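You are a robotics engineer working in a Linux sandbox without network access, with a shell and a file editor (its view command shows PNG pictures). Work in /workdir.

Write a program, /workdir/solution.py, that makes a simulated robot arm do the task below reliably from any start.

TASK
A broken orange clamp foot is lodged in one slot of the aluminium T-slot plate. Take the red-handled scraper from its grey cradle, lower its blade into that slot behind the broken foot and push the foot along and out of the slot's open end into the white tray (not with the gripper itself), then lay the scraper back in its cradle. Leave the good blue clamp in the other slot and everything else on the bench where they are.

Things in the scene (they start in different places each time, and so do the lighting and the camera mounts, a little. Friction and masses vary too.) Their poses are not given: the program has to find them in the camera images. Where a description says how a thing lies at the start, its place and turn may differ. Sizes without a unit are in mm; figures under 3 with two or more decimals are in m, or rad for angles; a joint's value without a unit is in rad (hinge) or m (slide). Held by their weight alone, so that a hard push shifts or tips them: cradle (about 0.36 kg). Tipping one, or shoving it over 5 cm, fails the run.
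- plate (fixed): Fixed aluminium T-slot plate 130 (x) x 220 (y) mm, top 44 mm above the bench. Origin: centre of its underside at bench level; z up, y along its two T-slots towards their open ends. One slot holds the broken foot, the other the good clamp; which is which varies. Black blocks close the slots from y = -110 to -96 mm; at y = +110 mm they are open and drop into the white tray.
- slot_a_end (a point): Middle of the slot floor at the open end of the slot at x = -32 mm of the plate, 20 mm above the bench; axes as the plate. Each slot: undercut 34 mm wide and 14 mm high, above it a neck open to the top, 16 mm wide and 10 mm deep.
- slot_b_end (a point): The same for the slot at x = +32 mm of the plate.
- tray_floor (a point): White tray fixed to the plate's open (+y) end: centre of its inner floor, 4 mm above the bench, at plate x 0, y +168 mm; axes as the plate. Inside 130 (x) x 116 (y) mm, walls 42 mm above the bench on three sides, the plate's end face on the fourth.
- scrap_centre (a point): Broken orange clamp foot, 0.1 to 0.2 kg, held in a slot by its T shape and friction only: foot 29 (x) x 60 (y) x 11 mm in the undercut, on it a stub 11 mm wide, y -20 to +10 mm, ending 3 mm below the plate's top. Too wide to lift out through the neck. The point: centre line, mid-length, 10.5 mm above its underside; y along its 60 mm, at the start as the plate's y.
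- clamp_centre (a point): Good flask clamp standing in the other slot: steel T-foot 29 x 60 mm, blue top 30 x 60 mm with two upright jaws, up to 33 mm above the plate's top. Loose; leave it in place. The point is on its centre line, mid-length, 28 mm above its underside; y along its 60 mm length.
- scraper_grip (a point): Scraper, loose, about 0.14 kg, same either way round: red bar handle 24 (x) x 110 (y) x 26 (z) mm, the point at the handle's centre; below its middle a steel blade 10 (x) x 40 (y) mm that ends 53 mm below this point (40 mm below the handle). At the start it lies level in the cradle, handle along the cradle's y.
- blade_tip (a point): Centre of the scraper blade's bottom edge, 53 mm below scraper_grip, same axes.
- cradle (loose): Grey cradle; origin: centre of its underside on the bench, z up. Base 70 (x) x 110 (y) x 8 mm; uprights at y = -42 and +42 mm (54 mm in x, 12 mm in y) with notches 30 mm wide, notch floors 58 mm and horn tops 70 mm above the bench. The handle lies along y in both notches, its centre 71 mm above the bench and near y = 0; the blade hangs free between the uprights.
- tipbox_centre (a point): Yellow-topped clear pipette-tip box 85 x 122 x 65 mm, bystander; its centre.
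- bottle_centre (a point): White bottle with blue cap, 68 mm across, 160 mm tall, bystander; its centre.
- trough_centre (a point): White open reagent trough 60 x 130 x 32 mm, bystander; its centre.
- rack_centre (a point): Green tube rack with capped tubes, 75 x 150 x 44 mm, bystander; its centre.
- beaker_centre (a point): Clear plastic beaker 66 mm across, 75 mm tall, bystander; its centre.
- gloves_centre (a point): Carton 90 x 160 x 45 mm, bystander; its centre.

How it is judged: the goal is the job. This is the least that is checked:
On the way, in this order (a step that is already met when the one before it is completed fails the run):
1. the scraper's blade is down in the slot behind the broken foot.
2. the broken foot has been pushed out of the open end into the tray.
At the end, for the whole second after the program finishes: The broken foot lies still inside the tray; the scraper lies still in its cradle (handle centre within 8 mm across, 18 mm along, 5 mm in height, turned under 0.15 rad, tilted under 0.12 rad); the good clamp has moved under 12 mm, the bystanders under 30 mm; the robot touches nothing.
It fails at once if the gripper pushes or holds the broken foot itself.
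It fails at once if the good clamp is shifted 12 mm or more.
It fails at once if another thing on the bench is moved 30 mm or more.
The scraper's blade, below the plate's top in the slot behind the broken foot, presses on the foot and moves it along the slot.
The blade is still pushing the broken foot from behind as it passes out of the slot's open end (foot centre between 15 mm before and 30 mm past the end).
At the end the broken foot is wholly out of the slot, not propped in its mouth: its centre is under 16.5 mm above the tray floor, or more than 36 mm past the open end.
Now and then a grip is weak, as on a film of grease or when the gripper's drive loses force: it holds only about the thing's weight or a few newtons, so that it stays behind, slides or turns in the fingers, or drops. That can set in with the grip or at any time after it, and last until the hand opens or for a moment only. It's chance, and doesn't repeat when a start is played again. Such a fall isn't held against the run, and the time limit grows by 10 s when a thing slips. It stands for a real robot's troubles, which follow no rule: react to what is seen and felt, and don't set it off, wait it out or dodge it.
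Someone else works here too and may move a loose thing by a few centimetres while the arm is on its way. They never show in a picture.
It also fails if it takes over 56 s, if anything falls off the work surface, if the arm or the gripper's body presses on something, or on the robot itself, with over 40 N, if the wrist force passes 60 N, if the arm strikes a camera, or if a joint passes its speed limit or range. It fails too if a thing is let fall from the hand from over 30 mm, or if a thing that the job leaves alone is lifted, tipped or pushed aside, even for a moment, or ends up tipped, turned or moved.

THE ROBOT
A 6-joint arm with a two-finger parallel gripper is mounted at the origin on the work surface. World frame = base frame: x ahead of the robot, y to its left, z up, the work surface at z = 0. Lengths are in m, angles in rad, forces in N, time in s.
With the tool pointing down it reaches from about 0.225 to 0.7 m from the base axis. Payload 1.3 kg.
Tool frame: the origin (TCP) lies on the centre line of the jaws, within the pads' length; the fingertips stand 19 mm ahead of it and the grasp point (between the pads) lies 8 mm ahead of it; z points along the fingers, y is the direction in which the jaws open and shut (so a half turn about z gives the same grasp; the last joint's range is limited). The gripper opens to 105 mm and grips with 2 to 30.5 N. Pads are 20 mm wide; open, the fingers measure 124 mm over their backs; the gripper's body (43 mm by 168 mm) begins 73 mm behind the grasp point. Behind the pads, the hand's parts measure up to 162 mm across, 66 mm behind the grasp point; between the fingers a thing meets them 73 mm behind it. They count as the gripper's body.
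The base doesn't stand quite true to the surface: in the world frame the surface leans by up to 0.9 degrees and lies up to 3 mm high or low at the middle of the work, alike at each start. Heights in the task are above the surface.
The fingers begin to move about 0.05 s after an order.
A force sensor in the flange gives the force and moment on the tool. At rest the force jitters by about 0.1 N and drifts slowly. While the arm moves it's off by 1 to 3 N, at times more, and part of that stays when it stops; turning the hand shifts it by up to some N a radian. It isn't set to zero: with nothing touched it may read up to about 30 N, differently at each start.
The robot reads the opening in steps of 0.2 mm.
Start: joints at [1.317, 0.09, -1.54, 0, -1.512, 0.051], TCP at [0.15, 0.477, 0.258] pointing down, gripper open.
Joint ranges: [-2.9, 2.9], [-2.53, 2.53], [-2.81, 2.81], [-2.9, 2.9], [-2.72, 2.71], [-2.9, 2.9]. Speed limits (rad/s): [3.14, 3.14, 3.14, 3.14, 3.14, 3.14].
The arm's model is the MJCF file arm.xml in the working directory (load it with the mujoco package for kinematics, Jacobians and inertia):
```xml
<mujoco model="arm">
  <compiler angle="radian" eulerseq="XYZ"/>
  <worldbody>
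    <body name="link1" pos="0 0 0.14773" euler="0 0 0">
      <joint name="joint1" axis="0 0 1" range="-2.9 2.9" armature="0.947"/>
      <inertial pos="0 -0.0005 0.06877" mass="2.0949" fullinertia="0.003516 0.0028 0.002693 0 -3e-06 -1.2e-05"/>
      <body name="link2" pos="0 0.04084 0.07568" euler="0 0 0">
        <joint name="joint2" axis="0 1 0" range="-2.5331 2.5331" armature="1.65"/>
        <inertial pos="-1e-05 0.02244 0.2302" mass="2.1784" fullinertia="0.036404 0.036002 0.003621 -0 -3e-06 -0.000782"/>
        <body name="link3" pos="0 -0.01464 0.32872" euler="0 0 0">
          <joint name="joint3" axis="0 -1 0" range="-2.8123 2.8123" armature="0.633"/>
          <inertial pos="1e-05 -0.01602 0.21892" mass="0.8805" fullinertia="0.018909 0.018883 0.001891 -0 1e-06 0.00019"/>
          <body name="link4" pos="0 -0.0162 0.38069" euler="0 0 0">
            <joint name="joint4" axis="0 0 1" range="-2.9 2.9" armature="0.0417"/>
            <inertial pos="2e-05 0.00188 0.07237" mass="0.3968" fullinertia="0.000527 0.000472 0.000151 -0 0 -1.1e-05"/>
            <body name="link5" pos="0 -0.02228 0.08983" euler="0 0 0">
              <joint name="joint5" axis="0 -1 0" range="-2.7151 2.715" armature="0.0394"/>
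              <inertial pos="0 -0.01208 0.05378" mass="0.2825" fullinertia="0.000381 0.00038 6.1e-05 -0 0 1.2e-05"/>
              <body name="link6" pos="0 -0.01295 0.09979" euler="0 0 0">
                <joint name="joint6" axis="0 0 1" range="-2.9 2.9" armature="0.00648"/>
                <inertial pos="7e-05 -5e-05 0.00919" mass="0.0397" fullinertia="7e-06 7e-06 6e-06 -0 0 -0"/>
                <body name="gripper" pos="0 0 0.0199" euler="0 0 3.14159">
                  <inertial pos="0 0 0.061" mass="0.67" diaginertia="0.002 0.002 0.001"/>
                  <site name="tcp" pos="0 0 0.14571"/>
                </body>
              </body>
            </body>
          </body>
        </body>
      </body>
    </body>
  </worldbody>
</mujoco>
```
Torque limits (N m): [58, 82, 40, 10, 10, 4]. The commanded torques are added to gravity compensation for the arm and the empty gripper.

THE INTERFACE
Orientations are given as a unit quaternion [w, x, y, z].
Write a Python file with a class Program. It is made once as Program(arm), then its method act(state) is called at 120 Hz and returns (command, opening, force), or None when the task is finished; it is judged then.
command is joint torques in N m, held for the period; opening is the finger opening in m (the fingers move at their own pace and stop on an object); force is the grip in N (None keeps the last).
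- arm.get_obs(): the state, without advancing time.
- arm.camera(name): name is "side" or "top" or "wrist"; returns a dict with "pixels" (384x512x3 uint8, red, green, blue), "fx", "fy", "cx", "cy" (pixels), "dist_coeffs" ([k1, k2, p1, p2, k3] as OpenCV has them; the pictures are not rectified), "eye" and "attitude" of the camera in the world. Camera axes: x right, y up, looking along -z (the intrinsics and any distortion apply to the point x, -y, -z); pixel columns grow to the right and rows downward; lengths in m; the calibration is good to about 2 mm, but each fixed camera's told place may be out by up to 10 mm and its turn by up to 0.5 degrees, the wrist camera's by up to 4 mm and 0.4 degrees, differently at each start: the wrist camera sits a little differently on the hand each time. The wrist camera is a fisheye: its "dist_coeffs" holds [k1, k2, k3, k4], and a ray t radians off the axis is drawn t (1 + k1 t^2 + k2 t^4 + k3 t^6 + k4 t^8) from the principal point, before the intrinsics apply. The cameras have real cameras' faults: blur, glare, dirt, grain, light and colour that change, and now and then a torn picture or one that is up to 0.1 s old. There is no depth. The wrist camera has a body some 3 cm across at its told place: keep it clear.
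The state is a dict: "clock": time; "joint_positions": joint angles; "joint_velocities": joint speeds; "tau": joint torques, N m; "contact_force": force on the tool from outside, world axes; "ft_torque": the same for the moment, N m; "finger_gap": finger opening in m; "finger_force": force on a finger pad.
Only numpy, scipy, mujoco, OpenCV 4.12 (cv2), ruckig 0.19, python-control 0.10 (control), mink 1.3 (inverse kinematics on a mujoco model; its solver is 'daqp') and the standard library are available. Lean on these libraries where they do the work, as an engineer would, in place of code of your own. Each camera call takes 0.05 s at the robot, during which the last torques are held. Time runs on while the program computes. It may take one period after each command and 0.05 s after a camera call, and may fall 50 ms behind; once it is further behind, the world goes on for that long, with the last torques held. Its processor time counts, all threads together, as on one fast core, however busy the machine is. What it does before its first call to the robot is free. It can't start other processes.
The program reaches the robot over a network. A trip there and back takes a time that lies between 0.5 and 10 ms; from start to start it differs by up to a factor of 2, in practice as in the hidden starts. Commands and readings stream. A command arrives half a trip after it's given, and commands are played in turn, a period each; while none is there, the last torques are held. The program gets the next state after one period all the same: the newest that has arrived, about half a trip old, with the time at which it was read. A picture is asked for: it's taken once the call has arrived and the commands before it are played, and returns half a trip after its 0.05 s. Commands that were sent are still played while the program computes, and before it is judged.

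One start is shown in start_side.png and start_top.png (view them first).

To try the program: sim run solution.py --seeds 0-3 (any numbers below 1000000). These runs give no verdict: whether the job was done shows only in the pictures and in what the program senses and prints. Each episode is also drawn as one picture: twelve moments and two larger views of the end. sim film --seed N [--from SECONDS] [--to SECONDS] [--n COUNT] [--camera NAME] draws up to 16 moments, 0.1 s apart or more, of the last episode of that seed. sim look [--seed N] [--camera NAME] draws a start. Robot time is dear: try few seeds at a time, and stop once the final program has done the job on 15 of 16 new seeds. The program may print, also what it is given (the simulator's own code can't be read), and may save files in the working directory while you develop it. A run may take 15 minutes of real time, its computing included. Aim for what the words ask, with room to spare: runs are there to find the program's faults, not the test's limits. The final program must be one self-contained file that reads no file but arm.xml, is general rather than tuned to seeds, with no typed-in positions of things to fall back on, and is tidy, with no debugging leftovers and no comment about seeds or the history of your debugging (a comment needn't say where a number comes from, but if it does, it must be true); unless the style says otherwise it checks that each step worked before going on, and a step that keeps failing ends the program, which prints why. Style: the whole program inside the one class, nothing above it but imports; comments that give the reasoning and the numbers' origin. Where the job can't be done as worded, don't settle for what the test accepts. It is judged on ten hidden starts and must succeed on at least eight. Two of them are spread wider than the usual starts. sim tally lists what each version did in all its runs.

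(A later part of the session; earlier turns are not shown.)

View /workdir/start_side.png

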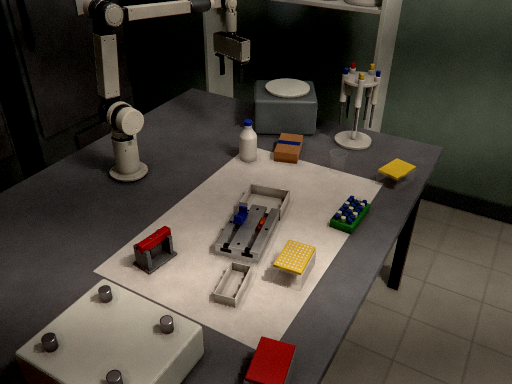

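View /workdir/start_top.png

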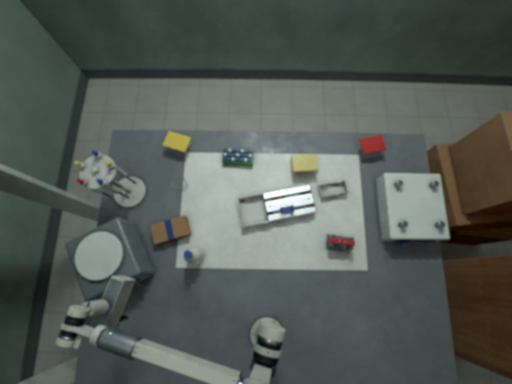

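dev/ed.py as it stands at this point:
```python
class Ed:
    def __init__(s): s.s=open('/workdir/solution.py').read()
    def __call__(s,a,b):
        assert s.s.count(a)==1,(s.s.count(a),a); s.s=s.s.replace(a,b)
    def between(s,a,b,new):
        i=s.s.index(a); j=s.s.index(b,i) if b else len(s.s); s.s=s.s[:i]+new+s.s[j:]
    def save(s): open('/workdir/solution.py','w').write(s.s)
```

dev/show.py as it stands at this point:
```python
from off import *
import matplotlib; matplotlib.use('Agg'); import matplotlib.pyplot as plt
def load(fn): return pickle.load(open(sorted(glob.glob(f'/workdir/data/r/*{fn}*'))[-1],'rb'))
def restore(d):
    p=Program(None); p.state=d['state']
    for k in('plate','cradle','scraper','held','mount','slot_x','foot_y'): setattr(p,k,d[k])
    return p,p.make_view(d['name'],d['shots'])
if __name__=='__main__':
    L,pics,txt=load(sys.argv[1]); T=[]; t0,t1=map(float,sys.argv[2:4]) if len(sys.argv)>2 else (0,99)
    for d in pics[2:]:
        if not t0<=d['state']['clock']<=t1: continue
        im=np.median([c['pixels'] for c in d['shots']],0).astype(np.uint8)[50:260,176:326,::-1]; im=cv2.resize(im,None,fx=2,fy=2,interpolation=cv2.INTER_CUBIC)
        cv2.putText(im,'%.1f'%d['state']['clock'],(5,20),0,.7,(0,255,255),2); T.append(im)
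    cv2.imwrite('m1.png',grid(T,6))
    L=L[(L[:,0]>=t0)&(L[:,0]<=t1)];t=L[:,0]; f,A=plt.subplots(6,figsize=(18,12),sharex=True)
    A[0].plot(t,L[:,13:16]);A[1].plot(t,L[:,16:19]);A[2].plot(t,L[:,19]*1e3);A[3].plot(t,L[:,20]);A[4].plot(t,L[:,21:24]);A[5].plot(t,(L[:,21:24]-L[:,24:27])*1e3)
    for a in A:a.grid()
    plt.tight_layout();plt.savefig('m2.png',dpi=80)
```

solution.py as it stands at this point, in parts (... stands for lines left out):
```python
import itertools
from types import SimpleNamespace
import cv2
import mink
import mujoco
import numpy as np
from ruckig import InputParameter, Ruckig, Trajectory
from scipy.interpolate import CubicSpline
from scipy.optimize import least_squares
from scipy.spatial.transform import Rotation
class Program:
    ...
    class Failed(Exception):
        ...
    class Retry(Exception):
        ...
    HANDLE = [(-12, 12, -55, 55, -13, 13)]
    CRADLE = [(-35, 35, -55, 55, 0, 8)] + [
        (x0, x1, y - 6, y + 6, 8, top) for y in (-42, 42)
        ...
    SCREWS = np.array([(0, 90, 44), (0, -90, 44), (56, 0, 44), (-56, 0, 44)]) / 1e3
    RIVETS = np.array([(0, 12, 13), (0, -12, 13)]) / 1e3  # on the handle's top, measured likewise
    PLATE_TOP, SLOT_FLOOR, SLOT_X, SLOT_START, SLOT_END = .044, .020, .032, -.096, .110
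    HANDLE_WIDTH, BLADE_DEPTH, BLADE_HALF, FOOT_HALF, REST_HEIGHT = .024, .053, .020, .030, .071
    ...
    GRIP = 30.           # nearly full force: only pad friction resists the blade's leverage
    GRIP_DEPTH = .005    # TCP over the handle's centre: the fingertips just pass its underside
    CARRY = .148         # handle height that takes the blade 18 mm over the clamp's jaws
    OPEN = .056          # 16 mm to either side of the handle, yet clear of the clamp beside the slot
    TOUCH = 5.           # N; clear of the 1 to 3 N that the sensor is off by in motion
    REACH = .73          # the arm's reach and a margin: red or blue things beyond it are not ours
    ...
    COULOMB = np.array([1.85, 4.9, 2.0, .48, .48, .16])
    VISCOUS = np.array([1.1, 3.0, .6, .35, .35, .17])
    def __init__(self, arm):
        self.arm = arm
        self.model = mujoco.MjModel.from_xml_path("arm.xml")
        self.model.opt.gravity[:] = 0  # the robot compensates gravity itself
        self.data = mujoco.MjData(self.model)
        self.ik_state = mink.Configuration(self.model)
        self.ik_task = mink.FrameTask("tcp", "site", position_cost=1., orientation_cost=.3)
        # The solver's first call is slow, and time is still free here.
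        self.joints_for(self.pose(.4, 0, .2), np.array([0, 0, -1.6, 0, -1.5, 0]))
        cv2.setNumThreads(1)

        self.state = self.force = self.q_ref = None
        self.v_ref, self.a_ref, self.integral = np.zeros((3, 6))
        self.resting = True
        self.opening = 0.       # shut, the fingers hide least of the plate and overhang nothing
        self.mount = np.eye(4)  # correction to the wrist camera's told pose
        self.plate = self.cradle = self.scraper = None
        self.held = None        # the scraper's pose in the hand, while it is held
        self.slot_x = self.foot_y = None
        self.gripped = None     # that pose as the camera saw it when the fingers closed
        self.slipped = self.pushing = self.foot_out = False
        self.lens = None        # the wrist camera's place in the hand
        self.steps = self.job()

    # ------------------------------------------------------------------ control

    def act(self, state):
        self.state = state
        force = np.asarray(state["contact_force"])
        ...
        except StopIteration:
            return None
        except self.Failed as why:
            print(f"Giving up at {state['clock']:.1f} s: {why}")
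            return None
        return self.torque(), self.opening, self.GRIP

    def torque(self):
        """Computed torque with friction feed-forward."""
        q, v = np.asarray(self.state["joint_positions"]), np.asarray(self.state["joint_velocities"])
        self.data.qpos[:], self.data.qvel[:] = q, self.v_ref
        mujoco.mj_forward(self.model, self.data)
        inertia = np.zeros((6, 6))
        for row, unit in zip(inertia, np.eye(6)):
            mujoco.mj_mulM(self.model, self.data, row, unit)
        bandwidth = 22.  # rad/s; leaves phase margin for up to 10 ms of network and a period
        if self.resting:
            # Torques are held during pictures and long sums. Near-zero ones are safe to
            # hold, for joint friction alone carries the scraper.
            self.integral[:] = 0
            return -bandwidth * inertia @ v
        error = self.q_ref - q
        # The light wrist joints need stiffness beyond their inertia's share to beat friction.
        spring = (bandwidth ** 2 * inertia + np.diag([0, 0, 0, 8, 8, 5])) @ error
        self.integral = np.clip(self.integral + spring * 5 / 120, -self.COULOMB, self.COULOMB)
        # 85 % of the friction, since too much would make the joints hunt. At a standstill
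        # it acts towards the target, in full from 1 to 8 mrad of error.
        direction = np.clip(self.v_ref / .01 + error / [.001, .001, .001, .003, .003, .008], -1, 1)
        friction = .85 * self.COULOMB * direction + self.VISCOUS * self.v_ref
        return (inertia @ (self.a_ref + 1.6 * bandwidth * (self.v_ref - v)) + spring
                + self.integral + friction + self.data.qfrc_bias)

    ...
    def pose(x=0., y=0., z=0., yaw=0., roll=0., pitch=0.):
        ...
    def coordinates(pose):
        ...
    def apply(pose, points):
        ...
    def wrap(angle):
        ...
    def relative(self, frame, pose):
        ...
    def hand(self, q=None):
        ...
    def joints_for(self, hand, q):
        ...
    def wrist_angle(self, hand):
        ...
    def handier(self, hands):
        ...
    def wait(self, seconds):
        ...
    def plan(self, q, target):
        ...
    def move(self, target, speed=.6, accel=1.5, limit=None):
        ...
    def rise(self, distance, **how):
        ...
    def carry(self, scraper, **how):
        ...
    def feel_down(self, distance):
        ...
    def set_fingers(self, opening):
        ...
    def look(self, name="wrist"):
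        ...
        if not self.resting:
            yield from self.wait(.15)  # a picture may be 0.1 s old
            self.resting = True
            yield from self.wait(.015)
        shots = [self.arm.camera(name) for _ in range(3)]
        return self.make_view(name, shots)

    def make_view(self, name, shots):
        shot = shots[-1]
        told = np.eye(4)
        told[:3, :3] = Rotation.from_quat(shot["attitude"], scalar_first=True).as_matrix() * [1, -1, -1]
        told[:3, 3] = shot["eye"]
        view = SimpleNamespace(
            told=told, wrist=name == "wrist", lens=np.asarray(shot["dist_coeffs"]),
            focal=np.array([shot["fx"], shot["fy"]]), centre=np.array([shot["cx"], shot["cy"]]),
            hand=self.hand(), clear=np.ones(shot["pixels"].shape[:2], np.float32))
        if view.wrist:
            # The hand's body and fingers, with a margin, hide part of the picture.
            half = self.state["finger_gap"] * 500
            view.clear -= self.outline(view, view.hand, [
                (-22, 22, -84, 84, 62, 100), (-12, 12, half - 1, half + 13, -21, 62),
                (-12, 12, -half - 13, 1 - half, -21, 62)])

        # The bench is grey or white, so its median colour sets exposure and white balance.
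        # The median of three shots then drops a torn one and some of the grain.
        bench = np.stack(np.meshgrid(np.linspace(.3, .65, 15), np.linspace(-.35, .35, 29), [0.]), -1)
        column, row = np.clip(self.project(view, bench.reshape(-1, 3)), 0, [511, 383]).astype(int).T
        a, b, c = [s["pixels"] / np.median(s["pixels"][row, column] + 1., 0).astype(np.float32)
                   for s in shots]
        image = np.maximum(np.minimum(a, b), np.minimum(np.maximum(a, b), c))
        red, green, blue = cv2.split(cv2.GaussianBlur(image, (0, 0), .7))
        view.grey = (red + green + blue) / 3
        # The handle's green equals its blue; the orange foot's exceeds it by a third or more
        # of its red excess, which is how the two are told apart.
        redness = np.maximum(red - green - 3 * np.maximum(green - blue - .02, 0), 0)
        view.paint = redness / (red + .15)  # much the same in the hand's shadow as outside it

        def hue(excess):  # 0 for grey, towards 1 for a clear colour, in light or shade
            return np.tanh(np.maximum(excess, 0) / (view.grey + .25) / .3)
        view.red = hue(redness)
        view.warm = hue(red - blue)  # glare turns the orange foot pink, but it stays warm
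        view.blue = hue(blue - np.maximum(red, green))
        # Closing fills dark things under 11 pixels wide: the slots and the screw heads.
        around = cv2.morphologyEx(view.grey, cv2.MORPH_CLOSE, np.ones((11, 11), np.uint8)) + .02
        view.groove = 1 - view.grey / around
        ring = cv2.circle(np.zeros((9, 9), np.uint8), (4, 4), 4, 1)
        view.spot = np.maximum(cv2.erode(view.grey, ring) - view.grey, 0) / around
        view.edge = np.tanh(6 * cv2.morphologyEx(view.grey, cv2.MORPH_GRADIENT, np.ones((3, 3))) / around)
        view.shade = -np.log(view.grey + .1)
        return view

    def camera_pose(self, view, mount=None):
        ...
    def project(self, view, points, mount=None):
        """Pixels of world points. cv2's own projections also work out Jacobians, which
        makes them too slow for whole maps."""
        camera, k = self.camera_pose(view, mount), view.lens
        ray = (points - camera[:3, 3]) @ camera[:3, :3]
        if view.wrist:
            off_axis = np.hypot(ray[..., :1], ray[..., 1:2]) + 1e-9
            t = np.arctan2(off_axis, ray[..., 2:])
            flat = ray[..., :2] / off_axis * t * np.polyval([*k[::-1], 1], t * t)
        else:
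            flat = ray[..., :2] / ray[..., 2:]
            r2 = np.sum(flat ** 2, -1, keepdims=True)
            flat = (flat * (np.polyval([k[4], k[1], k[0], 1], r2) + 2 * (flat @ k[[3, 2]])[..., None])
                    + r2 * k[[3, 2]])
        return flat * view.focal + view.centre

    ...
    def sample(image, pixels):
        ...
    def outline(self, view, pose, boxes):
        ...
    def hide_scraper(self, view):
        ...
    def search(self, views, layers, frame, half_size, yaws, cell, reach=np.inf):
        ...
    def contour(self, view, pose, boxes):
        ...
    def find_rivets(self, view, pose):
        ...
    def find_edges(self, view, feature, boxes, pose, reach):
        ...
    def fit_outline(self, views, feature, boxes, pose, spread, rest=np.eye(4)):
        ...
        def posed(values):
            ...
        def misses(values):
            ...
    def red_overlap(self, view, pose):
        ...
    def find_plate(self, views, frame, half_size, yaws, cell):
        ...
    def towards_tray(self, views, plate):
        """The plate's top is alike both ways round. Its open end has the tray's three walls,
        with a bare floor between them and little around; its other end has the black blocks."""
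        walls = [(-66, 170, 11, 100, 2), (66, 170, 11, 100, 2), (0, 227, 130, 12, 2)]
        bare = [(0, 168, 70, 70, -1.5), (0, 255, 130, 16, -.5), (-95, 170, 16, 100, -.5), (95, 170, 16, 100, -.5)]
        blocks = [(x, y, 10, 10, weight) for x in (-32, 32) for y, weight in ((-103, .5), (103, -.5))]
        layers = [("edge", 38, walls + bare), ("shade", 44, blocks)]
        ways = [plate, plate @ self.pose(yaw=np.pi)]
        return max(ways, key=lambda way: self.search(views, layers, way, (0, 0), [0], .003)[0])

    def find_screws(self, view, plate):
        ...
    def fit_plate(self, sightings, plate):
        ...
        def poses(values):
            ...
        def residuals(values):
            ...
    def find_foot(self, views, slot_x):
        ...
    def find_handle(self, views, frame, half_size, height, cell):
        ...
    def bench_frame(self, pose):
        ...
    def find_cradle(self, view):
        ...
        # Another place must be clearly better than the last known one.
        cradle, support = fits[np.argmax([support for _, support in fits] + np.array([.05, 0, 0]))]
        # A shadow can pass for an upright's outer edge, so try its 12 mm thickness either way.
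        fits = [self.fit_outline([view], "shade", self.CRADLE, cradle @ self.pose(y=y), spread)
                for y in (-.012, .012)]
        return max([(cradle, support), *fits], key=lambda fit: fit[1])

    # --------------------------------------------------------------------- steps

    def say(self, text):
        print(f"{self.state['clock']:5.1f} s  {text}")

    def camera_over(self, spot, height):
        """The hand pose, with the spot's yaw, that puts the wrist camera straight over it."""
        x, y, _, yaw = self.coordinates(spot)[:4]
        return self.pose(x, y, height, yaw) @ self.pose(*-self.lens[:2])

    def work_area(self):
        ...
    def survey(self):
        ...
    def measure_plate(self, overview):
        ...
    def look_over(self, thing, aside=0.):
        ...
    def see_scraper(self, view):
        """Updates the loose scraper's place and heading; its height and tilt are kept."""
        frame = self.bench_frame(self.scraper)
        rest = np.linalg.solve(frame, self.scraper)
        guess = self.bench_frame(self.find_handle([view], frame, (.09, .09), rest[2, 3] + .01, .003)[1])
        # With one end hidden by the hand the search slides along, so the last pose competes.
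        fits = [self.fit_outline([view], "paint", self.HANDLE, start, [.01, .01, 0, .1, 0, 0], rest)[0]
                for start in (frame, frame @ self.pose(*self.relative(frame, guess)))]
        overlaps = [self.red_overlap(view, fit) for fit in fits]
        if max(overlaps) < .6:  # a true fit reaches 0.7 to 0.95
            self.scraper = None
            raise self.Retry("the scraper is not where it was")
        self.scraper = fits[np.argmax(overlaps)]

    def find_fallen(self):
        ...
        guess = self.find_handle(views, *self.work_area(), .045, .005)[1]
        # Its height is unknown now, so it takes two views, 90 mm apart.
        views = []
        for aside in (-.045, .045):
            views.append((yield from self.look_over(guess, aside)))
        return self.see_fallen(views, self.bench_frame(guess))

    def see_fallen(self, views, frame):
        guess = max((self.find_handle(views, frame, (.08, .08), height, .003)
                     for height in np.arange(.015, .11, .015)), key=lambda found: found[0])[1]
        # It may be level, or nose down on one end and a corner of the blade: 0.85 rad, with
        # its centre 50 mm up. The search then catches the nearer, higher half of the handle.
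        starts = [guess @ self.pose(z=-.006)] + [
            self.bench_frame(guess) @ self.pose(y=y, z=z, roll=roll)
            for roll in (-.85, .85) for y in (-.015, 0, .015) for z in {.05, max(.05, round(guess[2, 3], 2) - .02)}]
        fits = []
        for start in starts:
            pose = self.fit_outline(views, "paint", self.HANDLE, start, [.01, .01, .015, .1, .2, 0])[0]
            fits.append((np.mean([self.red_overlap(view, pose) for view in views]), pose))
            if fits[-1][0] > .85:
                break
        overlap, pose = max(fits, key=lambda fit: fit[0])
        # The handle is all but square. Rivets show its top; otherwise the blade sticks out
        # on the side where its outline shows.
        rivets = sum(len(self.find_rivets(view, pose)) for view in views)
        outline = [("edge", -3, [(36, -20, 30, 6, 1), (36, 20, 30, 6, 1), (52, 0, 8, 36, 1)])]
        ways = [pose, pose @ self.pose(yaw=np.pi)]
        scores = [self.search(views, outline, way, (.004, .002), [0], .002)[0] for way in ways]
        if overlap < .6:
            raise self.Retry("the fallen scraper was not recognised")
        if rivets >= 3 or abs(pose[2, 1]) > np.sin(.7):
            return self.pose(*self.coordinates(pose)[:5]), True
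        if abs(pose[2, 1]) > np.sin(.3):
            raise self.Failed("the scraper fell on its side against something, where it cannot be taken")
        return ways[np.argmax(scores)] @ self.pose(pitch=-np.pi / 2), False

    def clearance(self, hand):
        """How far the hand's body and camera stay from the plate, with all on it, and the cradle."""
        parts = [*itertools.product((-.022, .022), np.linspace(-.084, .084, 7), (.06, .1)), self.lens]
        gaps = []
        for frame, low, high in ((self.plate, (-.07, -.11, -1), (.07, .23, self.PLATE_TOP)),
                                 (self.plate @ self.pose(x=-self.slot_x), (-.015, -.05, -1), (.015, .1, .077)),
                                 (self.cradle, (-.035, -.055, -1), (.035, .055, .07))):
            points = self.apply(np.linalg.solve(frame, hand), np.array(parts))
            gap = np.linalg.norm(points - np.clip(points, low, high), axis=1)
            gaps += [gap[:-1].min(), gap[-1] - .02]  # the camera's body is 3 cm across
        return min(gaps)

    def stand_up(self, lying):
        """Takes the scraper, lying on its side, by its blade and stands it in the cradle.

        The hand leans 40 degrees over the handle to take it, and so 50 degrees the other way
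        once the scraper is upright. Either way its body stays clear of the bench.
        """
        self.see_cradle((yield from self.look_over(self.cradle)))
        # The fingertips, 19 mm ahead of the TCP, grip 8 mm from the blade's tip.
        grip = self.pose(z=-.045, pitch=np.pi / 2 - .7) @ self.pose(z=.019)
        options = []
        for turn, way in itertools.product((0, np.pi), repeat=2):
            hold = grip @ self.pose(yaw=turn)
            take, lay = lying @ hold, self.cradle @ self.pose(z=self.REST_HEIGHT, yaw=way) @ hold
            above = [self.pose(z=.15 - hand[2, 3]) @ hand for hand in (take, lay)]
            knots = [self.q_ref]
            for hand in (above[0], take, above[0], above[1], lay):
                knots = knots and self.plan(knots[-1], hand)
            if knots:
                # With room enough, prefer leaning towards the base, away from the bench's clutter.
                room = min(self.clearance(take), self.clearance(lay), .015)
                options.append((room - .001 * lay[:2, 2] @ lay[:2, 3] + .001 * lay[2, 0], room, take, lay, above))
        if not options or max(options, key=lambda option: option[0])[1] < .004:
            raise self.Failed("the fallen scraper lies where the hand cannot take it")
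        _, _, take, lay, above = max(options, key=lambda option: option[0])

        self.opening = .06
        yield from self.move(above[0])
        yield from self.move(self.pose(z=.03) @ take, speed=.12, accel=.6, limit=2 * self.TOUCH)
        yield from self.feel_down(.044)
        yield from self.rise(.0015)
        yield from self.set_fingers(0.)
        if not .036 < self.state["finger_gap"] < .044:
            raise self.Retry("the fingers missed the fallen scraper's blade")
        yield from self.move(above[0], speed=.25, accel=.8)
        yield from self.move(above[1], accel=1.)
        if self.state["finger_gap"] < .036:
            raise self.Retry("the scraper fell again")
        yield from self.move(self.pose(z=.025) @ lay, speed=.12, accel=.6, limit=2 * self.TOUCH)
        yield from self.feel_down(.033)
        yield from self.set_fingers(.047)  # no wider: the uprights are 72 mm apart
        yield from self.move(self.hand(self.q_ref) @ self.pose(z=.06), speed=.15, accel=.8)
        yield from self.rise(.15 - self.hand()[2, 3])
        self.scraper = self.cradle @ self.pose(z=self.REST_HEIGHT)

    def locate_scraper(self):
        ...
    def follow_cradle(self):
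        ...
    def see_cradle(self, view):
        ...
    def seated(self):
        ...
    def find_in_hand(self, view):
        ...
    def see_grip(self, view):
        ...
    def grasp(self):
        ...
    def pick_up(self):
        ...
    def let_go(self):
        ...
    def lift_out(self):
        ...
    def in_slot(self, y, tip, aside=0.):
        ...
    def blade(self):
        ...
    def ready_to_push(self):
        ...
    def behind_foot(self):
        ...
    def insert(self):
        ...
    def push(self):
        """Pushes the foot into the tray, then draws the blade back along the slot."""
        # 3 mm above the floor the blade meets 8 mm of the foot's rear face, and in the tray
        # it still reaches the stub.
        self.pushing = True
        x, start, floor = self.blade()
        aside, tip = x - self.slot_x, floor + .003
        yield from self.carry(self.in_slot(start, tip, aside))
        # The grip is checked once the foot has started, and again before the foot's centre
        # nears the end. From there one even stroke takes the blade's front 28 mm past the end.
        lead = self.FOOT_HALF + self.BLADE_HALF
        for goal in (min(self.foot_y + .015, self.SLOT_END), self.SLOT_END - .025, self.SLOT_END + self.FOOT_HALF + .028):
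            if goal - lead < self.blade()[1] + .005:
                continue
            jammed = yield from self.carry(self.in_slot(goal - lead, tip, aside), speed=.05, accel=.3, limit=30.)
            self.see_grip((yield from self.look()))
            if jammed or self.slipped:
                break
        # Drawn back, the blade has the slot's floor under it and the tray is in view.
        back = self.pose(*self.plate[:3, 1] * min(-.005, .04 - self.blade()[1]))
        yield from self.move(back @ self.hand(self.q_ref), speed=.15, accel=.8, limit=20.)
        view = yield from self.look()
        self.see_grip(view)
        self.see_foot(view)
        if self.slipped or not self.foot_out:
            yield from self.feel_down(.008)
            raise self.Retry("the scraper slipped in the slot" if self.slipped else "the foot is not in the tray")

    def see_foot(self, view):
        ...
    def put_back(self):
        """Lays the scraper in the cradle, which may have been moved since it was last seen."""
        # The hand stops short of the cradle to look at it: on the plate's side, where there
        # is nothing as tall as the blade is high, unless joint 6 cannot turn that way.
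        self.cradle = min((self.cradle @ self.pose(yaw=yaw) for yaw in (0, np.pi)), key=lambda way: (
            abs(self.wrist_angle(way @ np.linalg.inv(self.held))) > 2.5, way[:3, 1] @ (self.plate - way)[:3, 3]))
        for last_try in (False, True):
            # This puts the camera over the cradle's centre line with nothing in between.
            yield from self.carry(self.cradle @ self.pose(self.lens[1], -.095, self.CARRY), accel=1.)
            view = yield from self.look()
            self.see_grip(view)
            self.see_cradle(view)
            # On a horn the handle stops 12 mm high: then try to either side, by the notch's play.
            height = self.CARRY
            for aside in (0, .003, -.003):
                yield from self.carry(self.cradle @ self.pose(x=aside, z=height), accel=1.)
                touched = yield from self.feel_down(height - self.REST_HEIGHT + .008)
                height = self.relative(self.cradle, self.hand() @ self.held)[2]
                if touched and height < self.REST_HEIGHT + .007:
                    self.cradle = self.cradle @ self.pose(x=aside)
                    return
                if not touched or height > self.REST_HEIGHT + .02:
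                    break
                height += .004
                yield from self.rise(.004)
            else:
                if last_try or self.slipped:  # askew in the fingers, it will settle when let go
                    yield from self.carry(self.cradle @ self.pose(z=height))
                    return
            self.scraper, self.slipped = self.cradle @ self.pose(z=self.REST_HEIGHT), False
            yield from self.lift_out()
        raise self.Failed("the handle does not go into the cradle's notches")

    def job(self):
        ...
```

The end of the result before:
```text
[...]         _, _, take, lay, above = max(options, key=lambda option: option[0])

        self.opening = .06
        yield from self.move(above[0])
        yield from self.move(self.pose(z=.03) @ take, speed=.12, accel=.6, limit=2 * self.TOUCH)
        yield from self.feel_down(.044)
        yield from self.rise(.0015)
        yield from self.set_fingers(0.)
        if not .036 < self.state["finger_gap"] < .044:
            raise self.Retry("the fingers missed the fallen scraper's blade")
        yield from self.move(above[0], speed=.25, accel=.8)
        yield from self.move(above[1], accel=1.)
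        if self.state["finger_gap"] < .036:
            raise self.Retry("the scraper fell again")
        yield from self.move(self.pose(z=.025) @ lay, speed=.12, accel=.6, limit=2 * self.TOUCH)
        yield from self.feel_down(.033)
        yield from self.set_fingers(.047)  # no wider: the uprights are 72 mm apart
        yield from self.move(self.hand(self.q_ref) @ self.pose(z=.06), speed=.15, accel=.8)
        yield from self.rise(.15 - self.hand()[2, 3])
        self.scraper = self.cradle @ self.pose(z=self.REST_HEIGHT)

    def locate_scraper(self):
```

```bash
cd /workdir; python - <<'E'
import sys,re; sys.path.insert(0,'dev')
from ed import Ed
R=Ed()
R("""        self.plate = self.cradle = self.scraper = None
        self.held = None        # the scraper's pose in the hand, while it is held
        self.slot_x = self.foot_y = None
        self.gripped = None     # that pose as the camera saw it when the fingers closed
        self.slipped = self.pushing = self.foot_out = False
        self.lens = None        # the wrist camera's place in the hand
""","""        self.lens = None        # the wrist camera's place in the hand
        self.plate = self.cradle = None
        self.scraper = None     # where it last lay loose; None if it has to be searched for
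        self.held = None        # its pose in the hand, while it is held
        self.gripped = None     # what the camera saw of it when the fingers closed
        self.slot_x = self.foot_y = None  # the foot's centre in the plate's frame
        self.slipped = self.pushing = self.foot_out = False
""")
R("# a true fit reaches 0.7 to 0.95","# a true fit reaches 0.7 or more")
R("""        bare = [(0, 168, 70, 70, -1.5), (0, 255, 130, 16, -.5), (-95, 170, 16, 100, -.5), (95, 170, 16, 100, -.5)]
""","""        bare = [(0, 168, 70, 70, -1.5), (0, 255, 130, 16, -.5)] + [(x, 170, 16, 100, -.5) for x in (-95, 95)]
""")
R("""f"the foot is in the slot at x = {self.slot_x * 1e3:+.0f} mm, at y = {self.foot_y * 1e3:+.0f} mm\"""","""f"the foot is at x {self.slot_x * 1e3:+.0f}, y {self.foot_y * 1e3:+.0f} mm on the plate\"""")
R("""        starts = [guess @ self.pose(z=-.006)] + [
            self.bench_frame(guess) @ self.pose(y=y, z=z, roll=roll)
            for roll in (-.85, .85) for y in (-.015, 0, .015) for z in {.05, max(.05, round(guess[2, 3], 2) - .02)}]
""","""        heights = {.05, max(.05, round(guess[2, 3], 2) - .02)}
        starts = [guess @ self.pose(z=-.006)] + [
            self.bench_frame(guess) @ self.pose(y=y, z=z, roll=roll)
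            for roll, y, z in itertools.product((-.85, .85), (-.015, 0, .015), heights)]
""")
R("""    def see_fallen(self, views, frame):
""","""    def see_fallen(self, views, frame):
        \"\"\"The pose of a scraper that fell near a frame on the bench, and whether its top is up.\"\"\"
""")
R("""        for frame, low, high in ((self.plate, (-.07, -.11, -1), (.07, .23, self.PLATE_TOP)),
                                 (self.plate @ self.pose(x=-self.slot_x), (-.015, -.05, -1), (.015, .1, .077)),
""","""        clamp = self.plate @ self.pose(x=-self.slot_x)  # anywhere along the other slot
        for frame, low, high in ((self.plate, (-.07, -.11, -1), (.07, .23, self.PLATE_TOP)),
                                 (clamp, (-.015, -.096, -1), (.015, .11, .077)),
""")
R.between("            if knots:\n","        self.opening = .06",'''            room = min(self.clearance(take), self.clearance(lay), .015)
            if knots and room > .004:
                # With room enough, prefer leaning towards the base, where the bench is bare,
                # and the camera on the upper side.
                merit = room + .001 * (lay[2, 0] - lay[:2, 2] @ lay[:2, 3])
                options.append((merit, take, lay, above))
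        if not options:
            raise self.Failed("the fallen scraper lies where the hand cannot take it")
        _, take, lay, above = max(options, key=lambda option: option[0])

''')
R("""        yield from self.feel_down(.033)
""","""        yield from self.feel_down(.033)
        if (self.hand() - lay)[2, 3] > .028:  # from lower down it drops into the notches unharmed
            raise self.Failed("something is in the way of standing the scraper in its cradle")
""")
R("""        for goal in (min(self.foot_y + .015, self.SLOT_END), self.SLOT_END - .025, self.SLOT_END + self.FOOT_HALF + .028):
""","""        end = self.SLOT_END
        for goal in (min(self.foot_y + .015, end), end - .025, end + self.FOOT_HALF + .028):
""")
R("""            jammed = yield from self.carry(self.in_slot(goal - lead, tip, aside), speed=.05, accel=.3, limit=30.)
""","""            jammed = yield from self.carry(self.in_slot(goal - lead, tip, aside),
                                           speed=.05, accel=.3, limit=30.)  # half the wrist's limit
""")
R("""            raise self.Retry("the scraper slipped in the slot" if self.slipped else "the foot is not in the tray")
""","""            raise self.Retry("the scraper slipped in the slot" if self.slipped else "the foot is not out")
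""")
R("""f"the foot is in the tray, its centre {(y - self.SLOT_END) * 1e3:.0f} mm past the slot's end\"""","""f"the foot is in the tray, centre {(y - self.SLOT_END) * 1e3:.0f} mm past the end\"""")
R("""        self.cradle = min((self.cradle @ self.pose(yaw=yaw) for yaw in (0, np.pi)), key=lambda way: (
            abs(self.wrist_angle(way @ np.linalg.inv(self.held))) > 2.5, way[:3, 1] @ (self.plate - way)[:3, 3]))
""","""        ways = [self.cradle, self.cradle @ self.pose(yaw=np.pi)]
        self.cradle = min(ways, key=lambda way: (abs(self.wrist_angle(way @ np.linalg.inv(self.held))) > 2.5,
                                                 way[:3, 1] @ (self.plate - way)[:3, 3]))
""")
R("""f"the scraper is in its cradle, {across:+.1f} mm across and {along:+.1f} mm along\"""","""f"the scraper is in its cradle, {across:+.1f} mm across, {along:+.1f} mm along\"""")
R("# --------------------------------------------------------------------- steps","# -------------------------------------------------------- finding the plate")
R("""    def say(self, text):
        print(f"{self.state['clock']:5.1f} s  {text}")

""","")
R("""    def torque(self):""","""    def say(self, text):
        print(f"{self.state['clock']:5.1f} s  {text}")

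    def torque(self):""")
R("""    def make_view(self, name, shots):
""","""    def make_view(self, name, shots):
        \"\"\"The features are pictures: grey, paint, red, warm, blue, groove, spot, edge and shade.
        clear is 0 where the robot hides the scene.\"\"\"
""")
R.save()
import cv2,numpy as np,time
P=np.random.rand(40000,1,3)+[0,0,1];t=time.process_time();cv2.fisheye.projectPoints(P,np.zeros(3),np.zeros(3),np.eye(3),np.zeros(4));print('cv2 fisheye',time.process_time()-t);t=time.process_time();cv2.projectPoints(P,np.zeros(3),np.zeros(3),np.eye(3),np.zeros(5));print(time.process_time()-t)
t=time.process_time();r=P[:,0]@np.eye(3);o=np.hypot(r[:,:1],r[:,1:2]);a=np.arctan2(o,r[:,2:]);r[:,:2]/o*a*np.polyval([0,0,1,1,1],a*a);print(time.process_time()-t)
E
wc -l solution.py; awk 'length>112{print NR": "length}' solution.py; grep -n -i -E "seed|debug" solution.py; sed -i 's/, which$/, which/; s/makes them too slow for whole maps/makes them several times slower/' solution.py
cat > dev/t12.py <<'E'
from show import *
for fn in sorted(glob.glob('data/r/*'))[-9:]:
    L,pics,txt=pickle.load(open(fn,'rb')); t=[t for t,s in txt if 'in the tray' in s][0]; a=pics[4]; b=[d for d in pics if d['state']['clock']>t+.5][0]; r=[]
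    for d in(a,b):
        v=restore(d)[1]; p=restore(b)[0]; s,q=p.search([v],[('blue',58,[(0,0,30,60,1.5),(0,0,60,90,-1.5)])],p.plate@p.pose(x=-p.slot_x),(.01,.09),[0],.001); r.append(p.relative(p.plate,q)[:2])
    print(fn[-8:-4],'clamp shift mm',((r[1]-r[0])*1e3).round(0))
E
python dev/t12.py; sim run solution.py --seeds 200-207
```

```text
cv2 fisheye 0.025756416000000004
0.012838465000000021
0.002878628999999966
1056 solution.py
5440 clamp shift mm [-4. 13.]
7148 clamp shift mm [ 4. -2.]
7269 clamp shift mm [  0. -11.]
0402 clamp shift mm [ 0. -2.]
2220 clamp shift mm [-1.  4.]
9658 clamp shift mm [-2. 11.]
1342 clamp shift mm [-1.  5.]
3824 clamp shift mm [  1. -10.]
4456 clamp shift mm [-4. 16.]
seed 200: ran (31.06 s, 0.62 s of it while the program computed)
  peaks (forces smoothed over 0.04 s; joint_speed as a share of its limit): {'wrist_N': 4.63, 'joint_speed': 0.77}
  printed:
      5.9 s  the foot is at x -32, y +25 mm on the plate
     21.3 s  the foot is in the tray, centre 46 mm past the end
     29.5 s  the scraper is in its cradle, +0.3 mm across, +1.0 mm along
seed 201: ran (30.97 s, 0.79 s of it while the program computed)
  peaks (forces smoothed over 0.04 s; joint_speed as a share of its limit): {'wrist_N': 4.12, 'joint_speed': 0.77}
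  printed:
      5.8 s  the foot is at x -32, y +23 mm on the plate
     21.0 s  the foot is in the tray, centre 46 mm past the end
     29.3 s  the scraper is in its cradle, -0.6 mm across, -2.1 mm along
seed 202: ran (30.63 s, 0.6 s of it while the program computed)
  peaks (forces smoothed over 0.04 s; joint_speed as a share of its limit): {'wrist_N': 4.16, 'joint_speed': 0.77}
  printed:
      5.6 s  the foot is at x +32, y +41 mm on the plate
     20.7 s  the foot is in the tray, centre 46 mm past the end
     29.0 s  the scraper is in its cradle, -0.1 mm across, -1.6 mm along
seed 203: ran (30.7 s, 0.62 s of it while the program computed)
  peaks (forces smoothed over 0.04 s; joint_speed as a share of its limit): {'wrist_N': 4.67, 'joint_speed': 0.77}
  printed:
      5.8 s  the foot is at x -32, y +38 mm on the plate
     21.1 s  the foot is in the tray, centre 46 mm past the end
     29.2 s  the scraper is in its cradle, +0.3 mm across, -0.3 mm along
seed 204: stopped at 66.00 s: out of time (66.0 s, 1.29 s of it while the program computed)
  peaks (forces smoothed over 0.04 s; joint_speed as a share of its limit): {'wrist_N': 4.32, 'joint_speed': 0.77}
  printed:
      5.7 s  the foot is at x -32, y +8 mm on the plate
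     21.5 s  the foot is in the tray, centre 46 mm past the end
seed 205: ran (30.95 s, 0.53 s of it while the program computed)
  peaks (forces smoothed over 0.04 s; joint_speed as a share of its limit): {'wrist_N': 4.55, 'joint_speed': 0.77}
  printed:
      5.7 s  the foot is at x -32, y +4 mm on the plate
     21.3 s  the foot is in the tray, centre 46 mm past the end
     29.4 s  the scraper is in its cradle, -0.1 mm across, -1.5 mm along
seed 206: ran (31.15 s, 0.68 s of it while the program computed)
  peaks (forces smoothed over 0.04 s; joint_speed as a share of its limit): {'wrist_N': 4.38, 'joint_speed': 0.77}
  printed:
      5.8 s  the foot is at x +32, y +38 mm on the plate
     21.6 s  the foot is in the tray, centre 44 mm past the end
     29.5 s  the scraper is in its cradle, +0.2 mm across, -0.1 mm along
seed 207: ran (30.32 s, 0.58 s of it while the program computed)
  peaks (forces smoothed over 0.04 s; joint_speed as a share of its limit): {'wrist_N': 3.99, 'joint_speed': 0.77}
  printed:
      5.7 s  the foot is at x +32, y +43 mm on the plate
     20.4 s  the foot is in the tray, centre 46 mm past the end
     28.8 s  the scraper is in its cradle, +0.3 mm across, +0.9 mm along
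seed 200 drawn, picture: /workdir/pics/film_71_200.png
seed 201 drawn, picture: /workdir/pics/film_71_201.png
seed 202 drawn, picture: /workdir/pics/film_71_202.png
seed 203 drawn, picture: /workdir/pics/film_71_203.png
seed 204 drawn, picture: /workdir/pics/film_71_204.png
seed 205 drawn, picture: /workdir/pics/film_71_205.png
seed 206 drawn, picture: /workdir/pics/film_71_206.png
seed 207 drawn, picture: /workdir/pics/film_71_207.png
8 run
```

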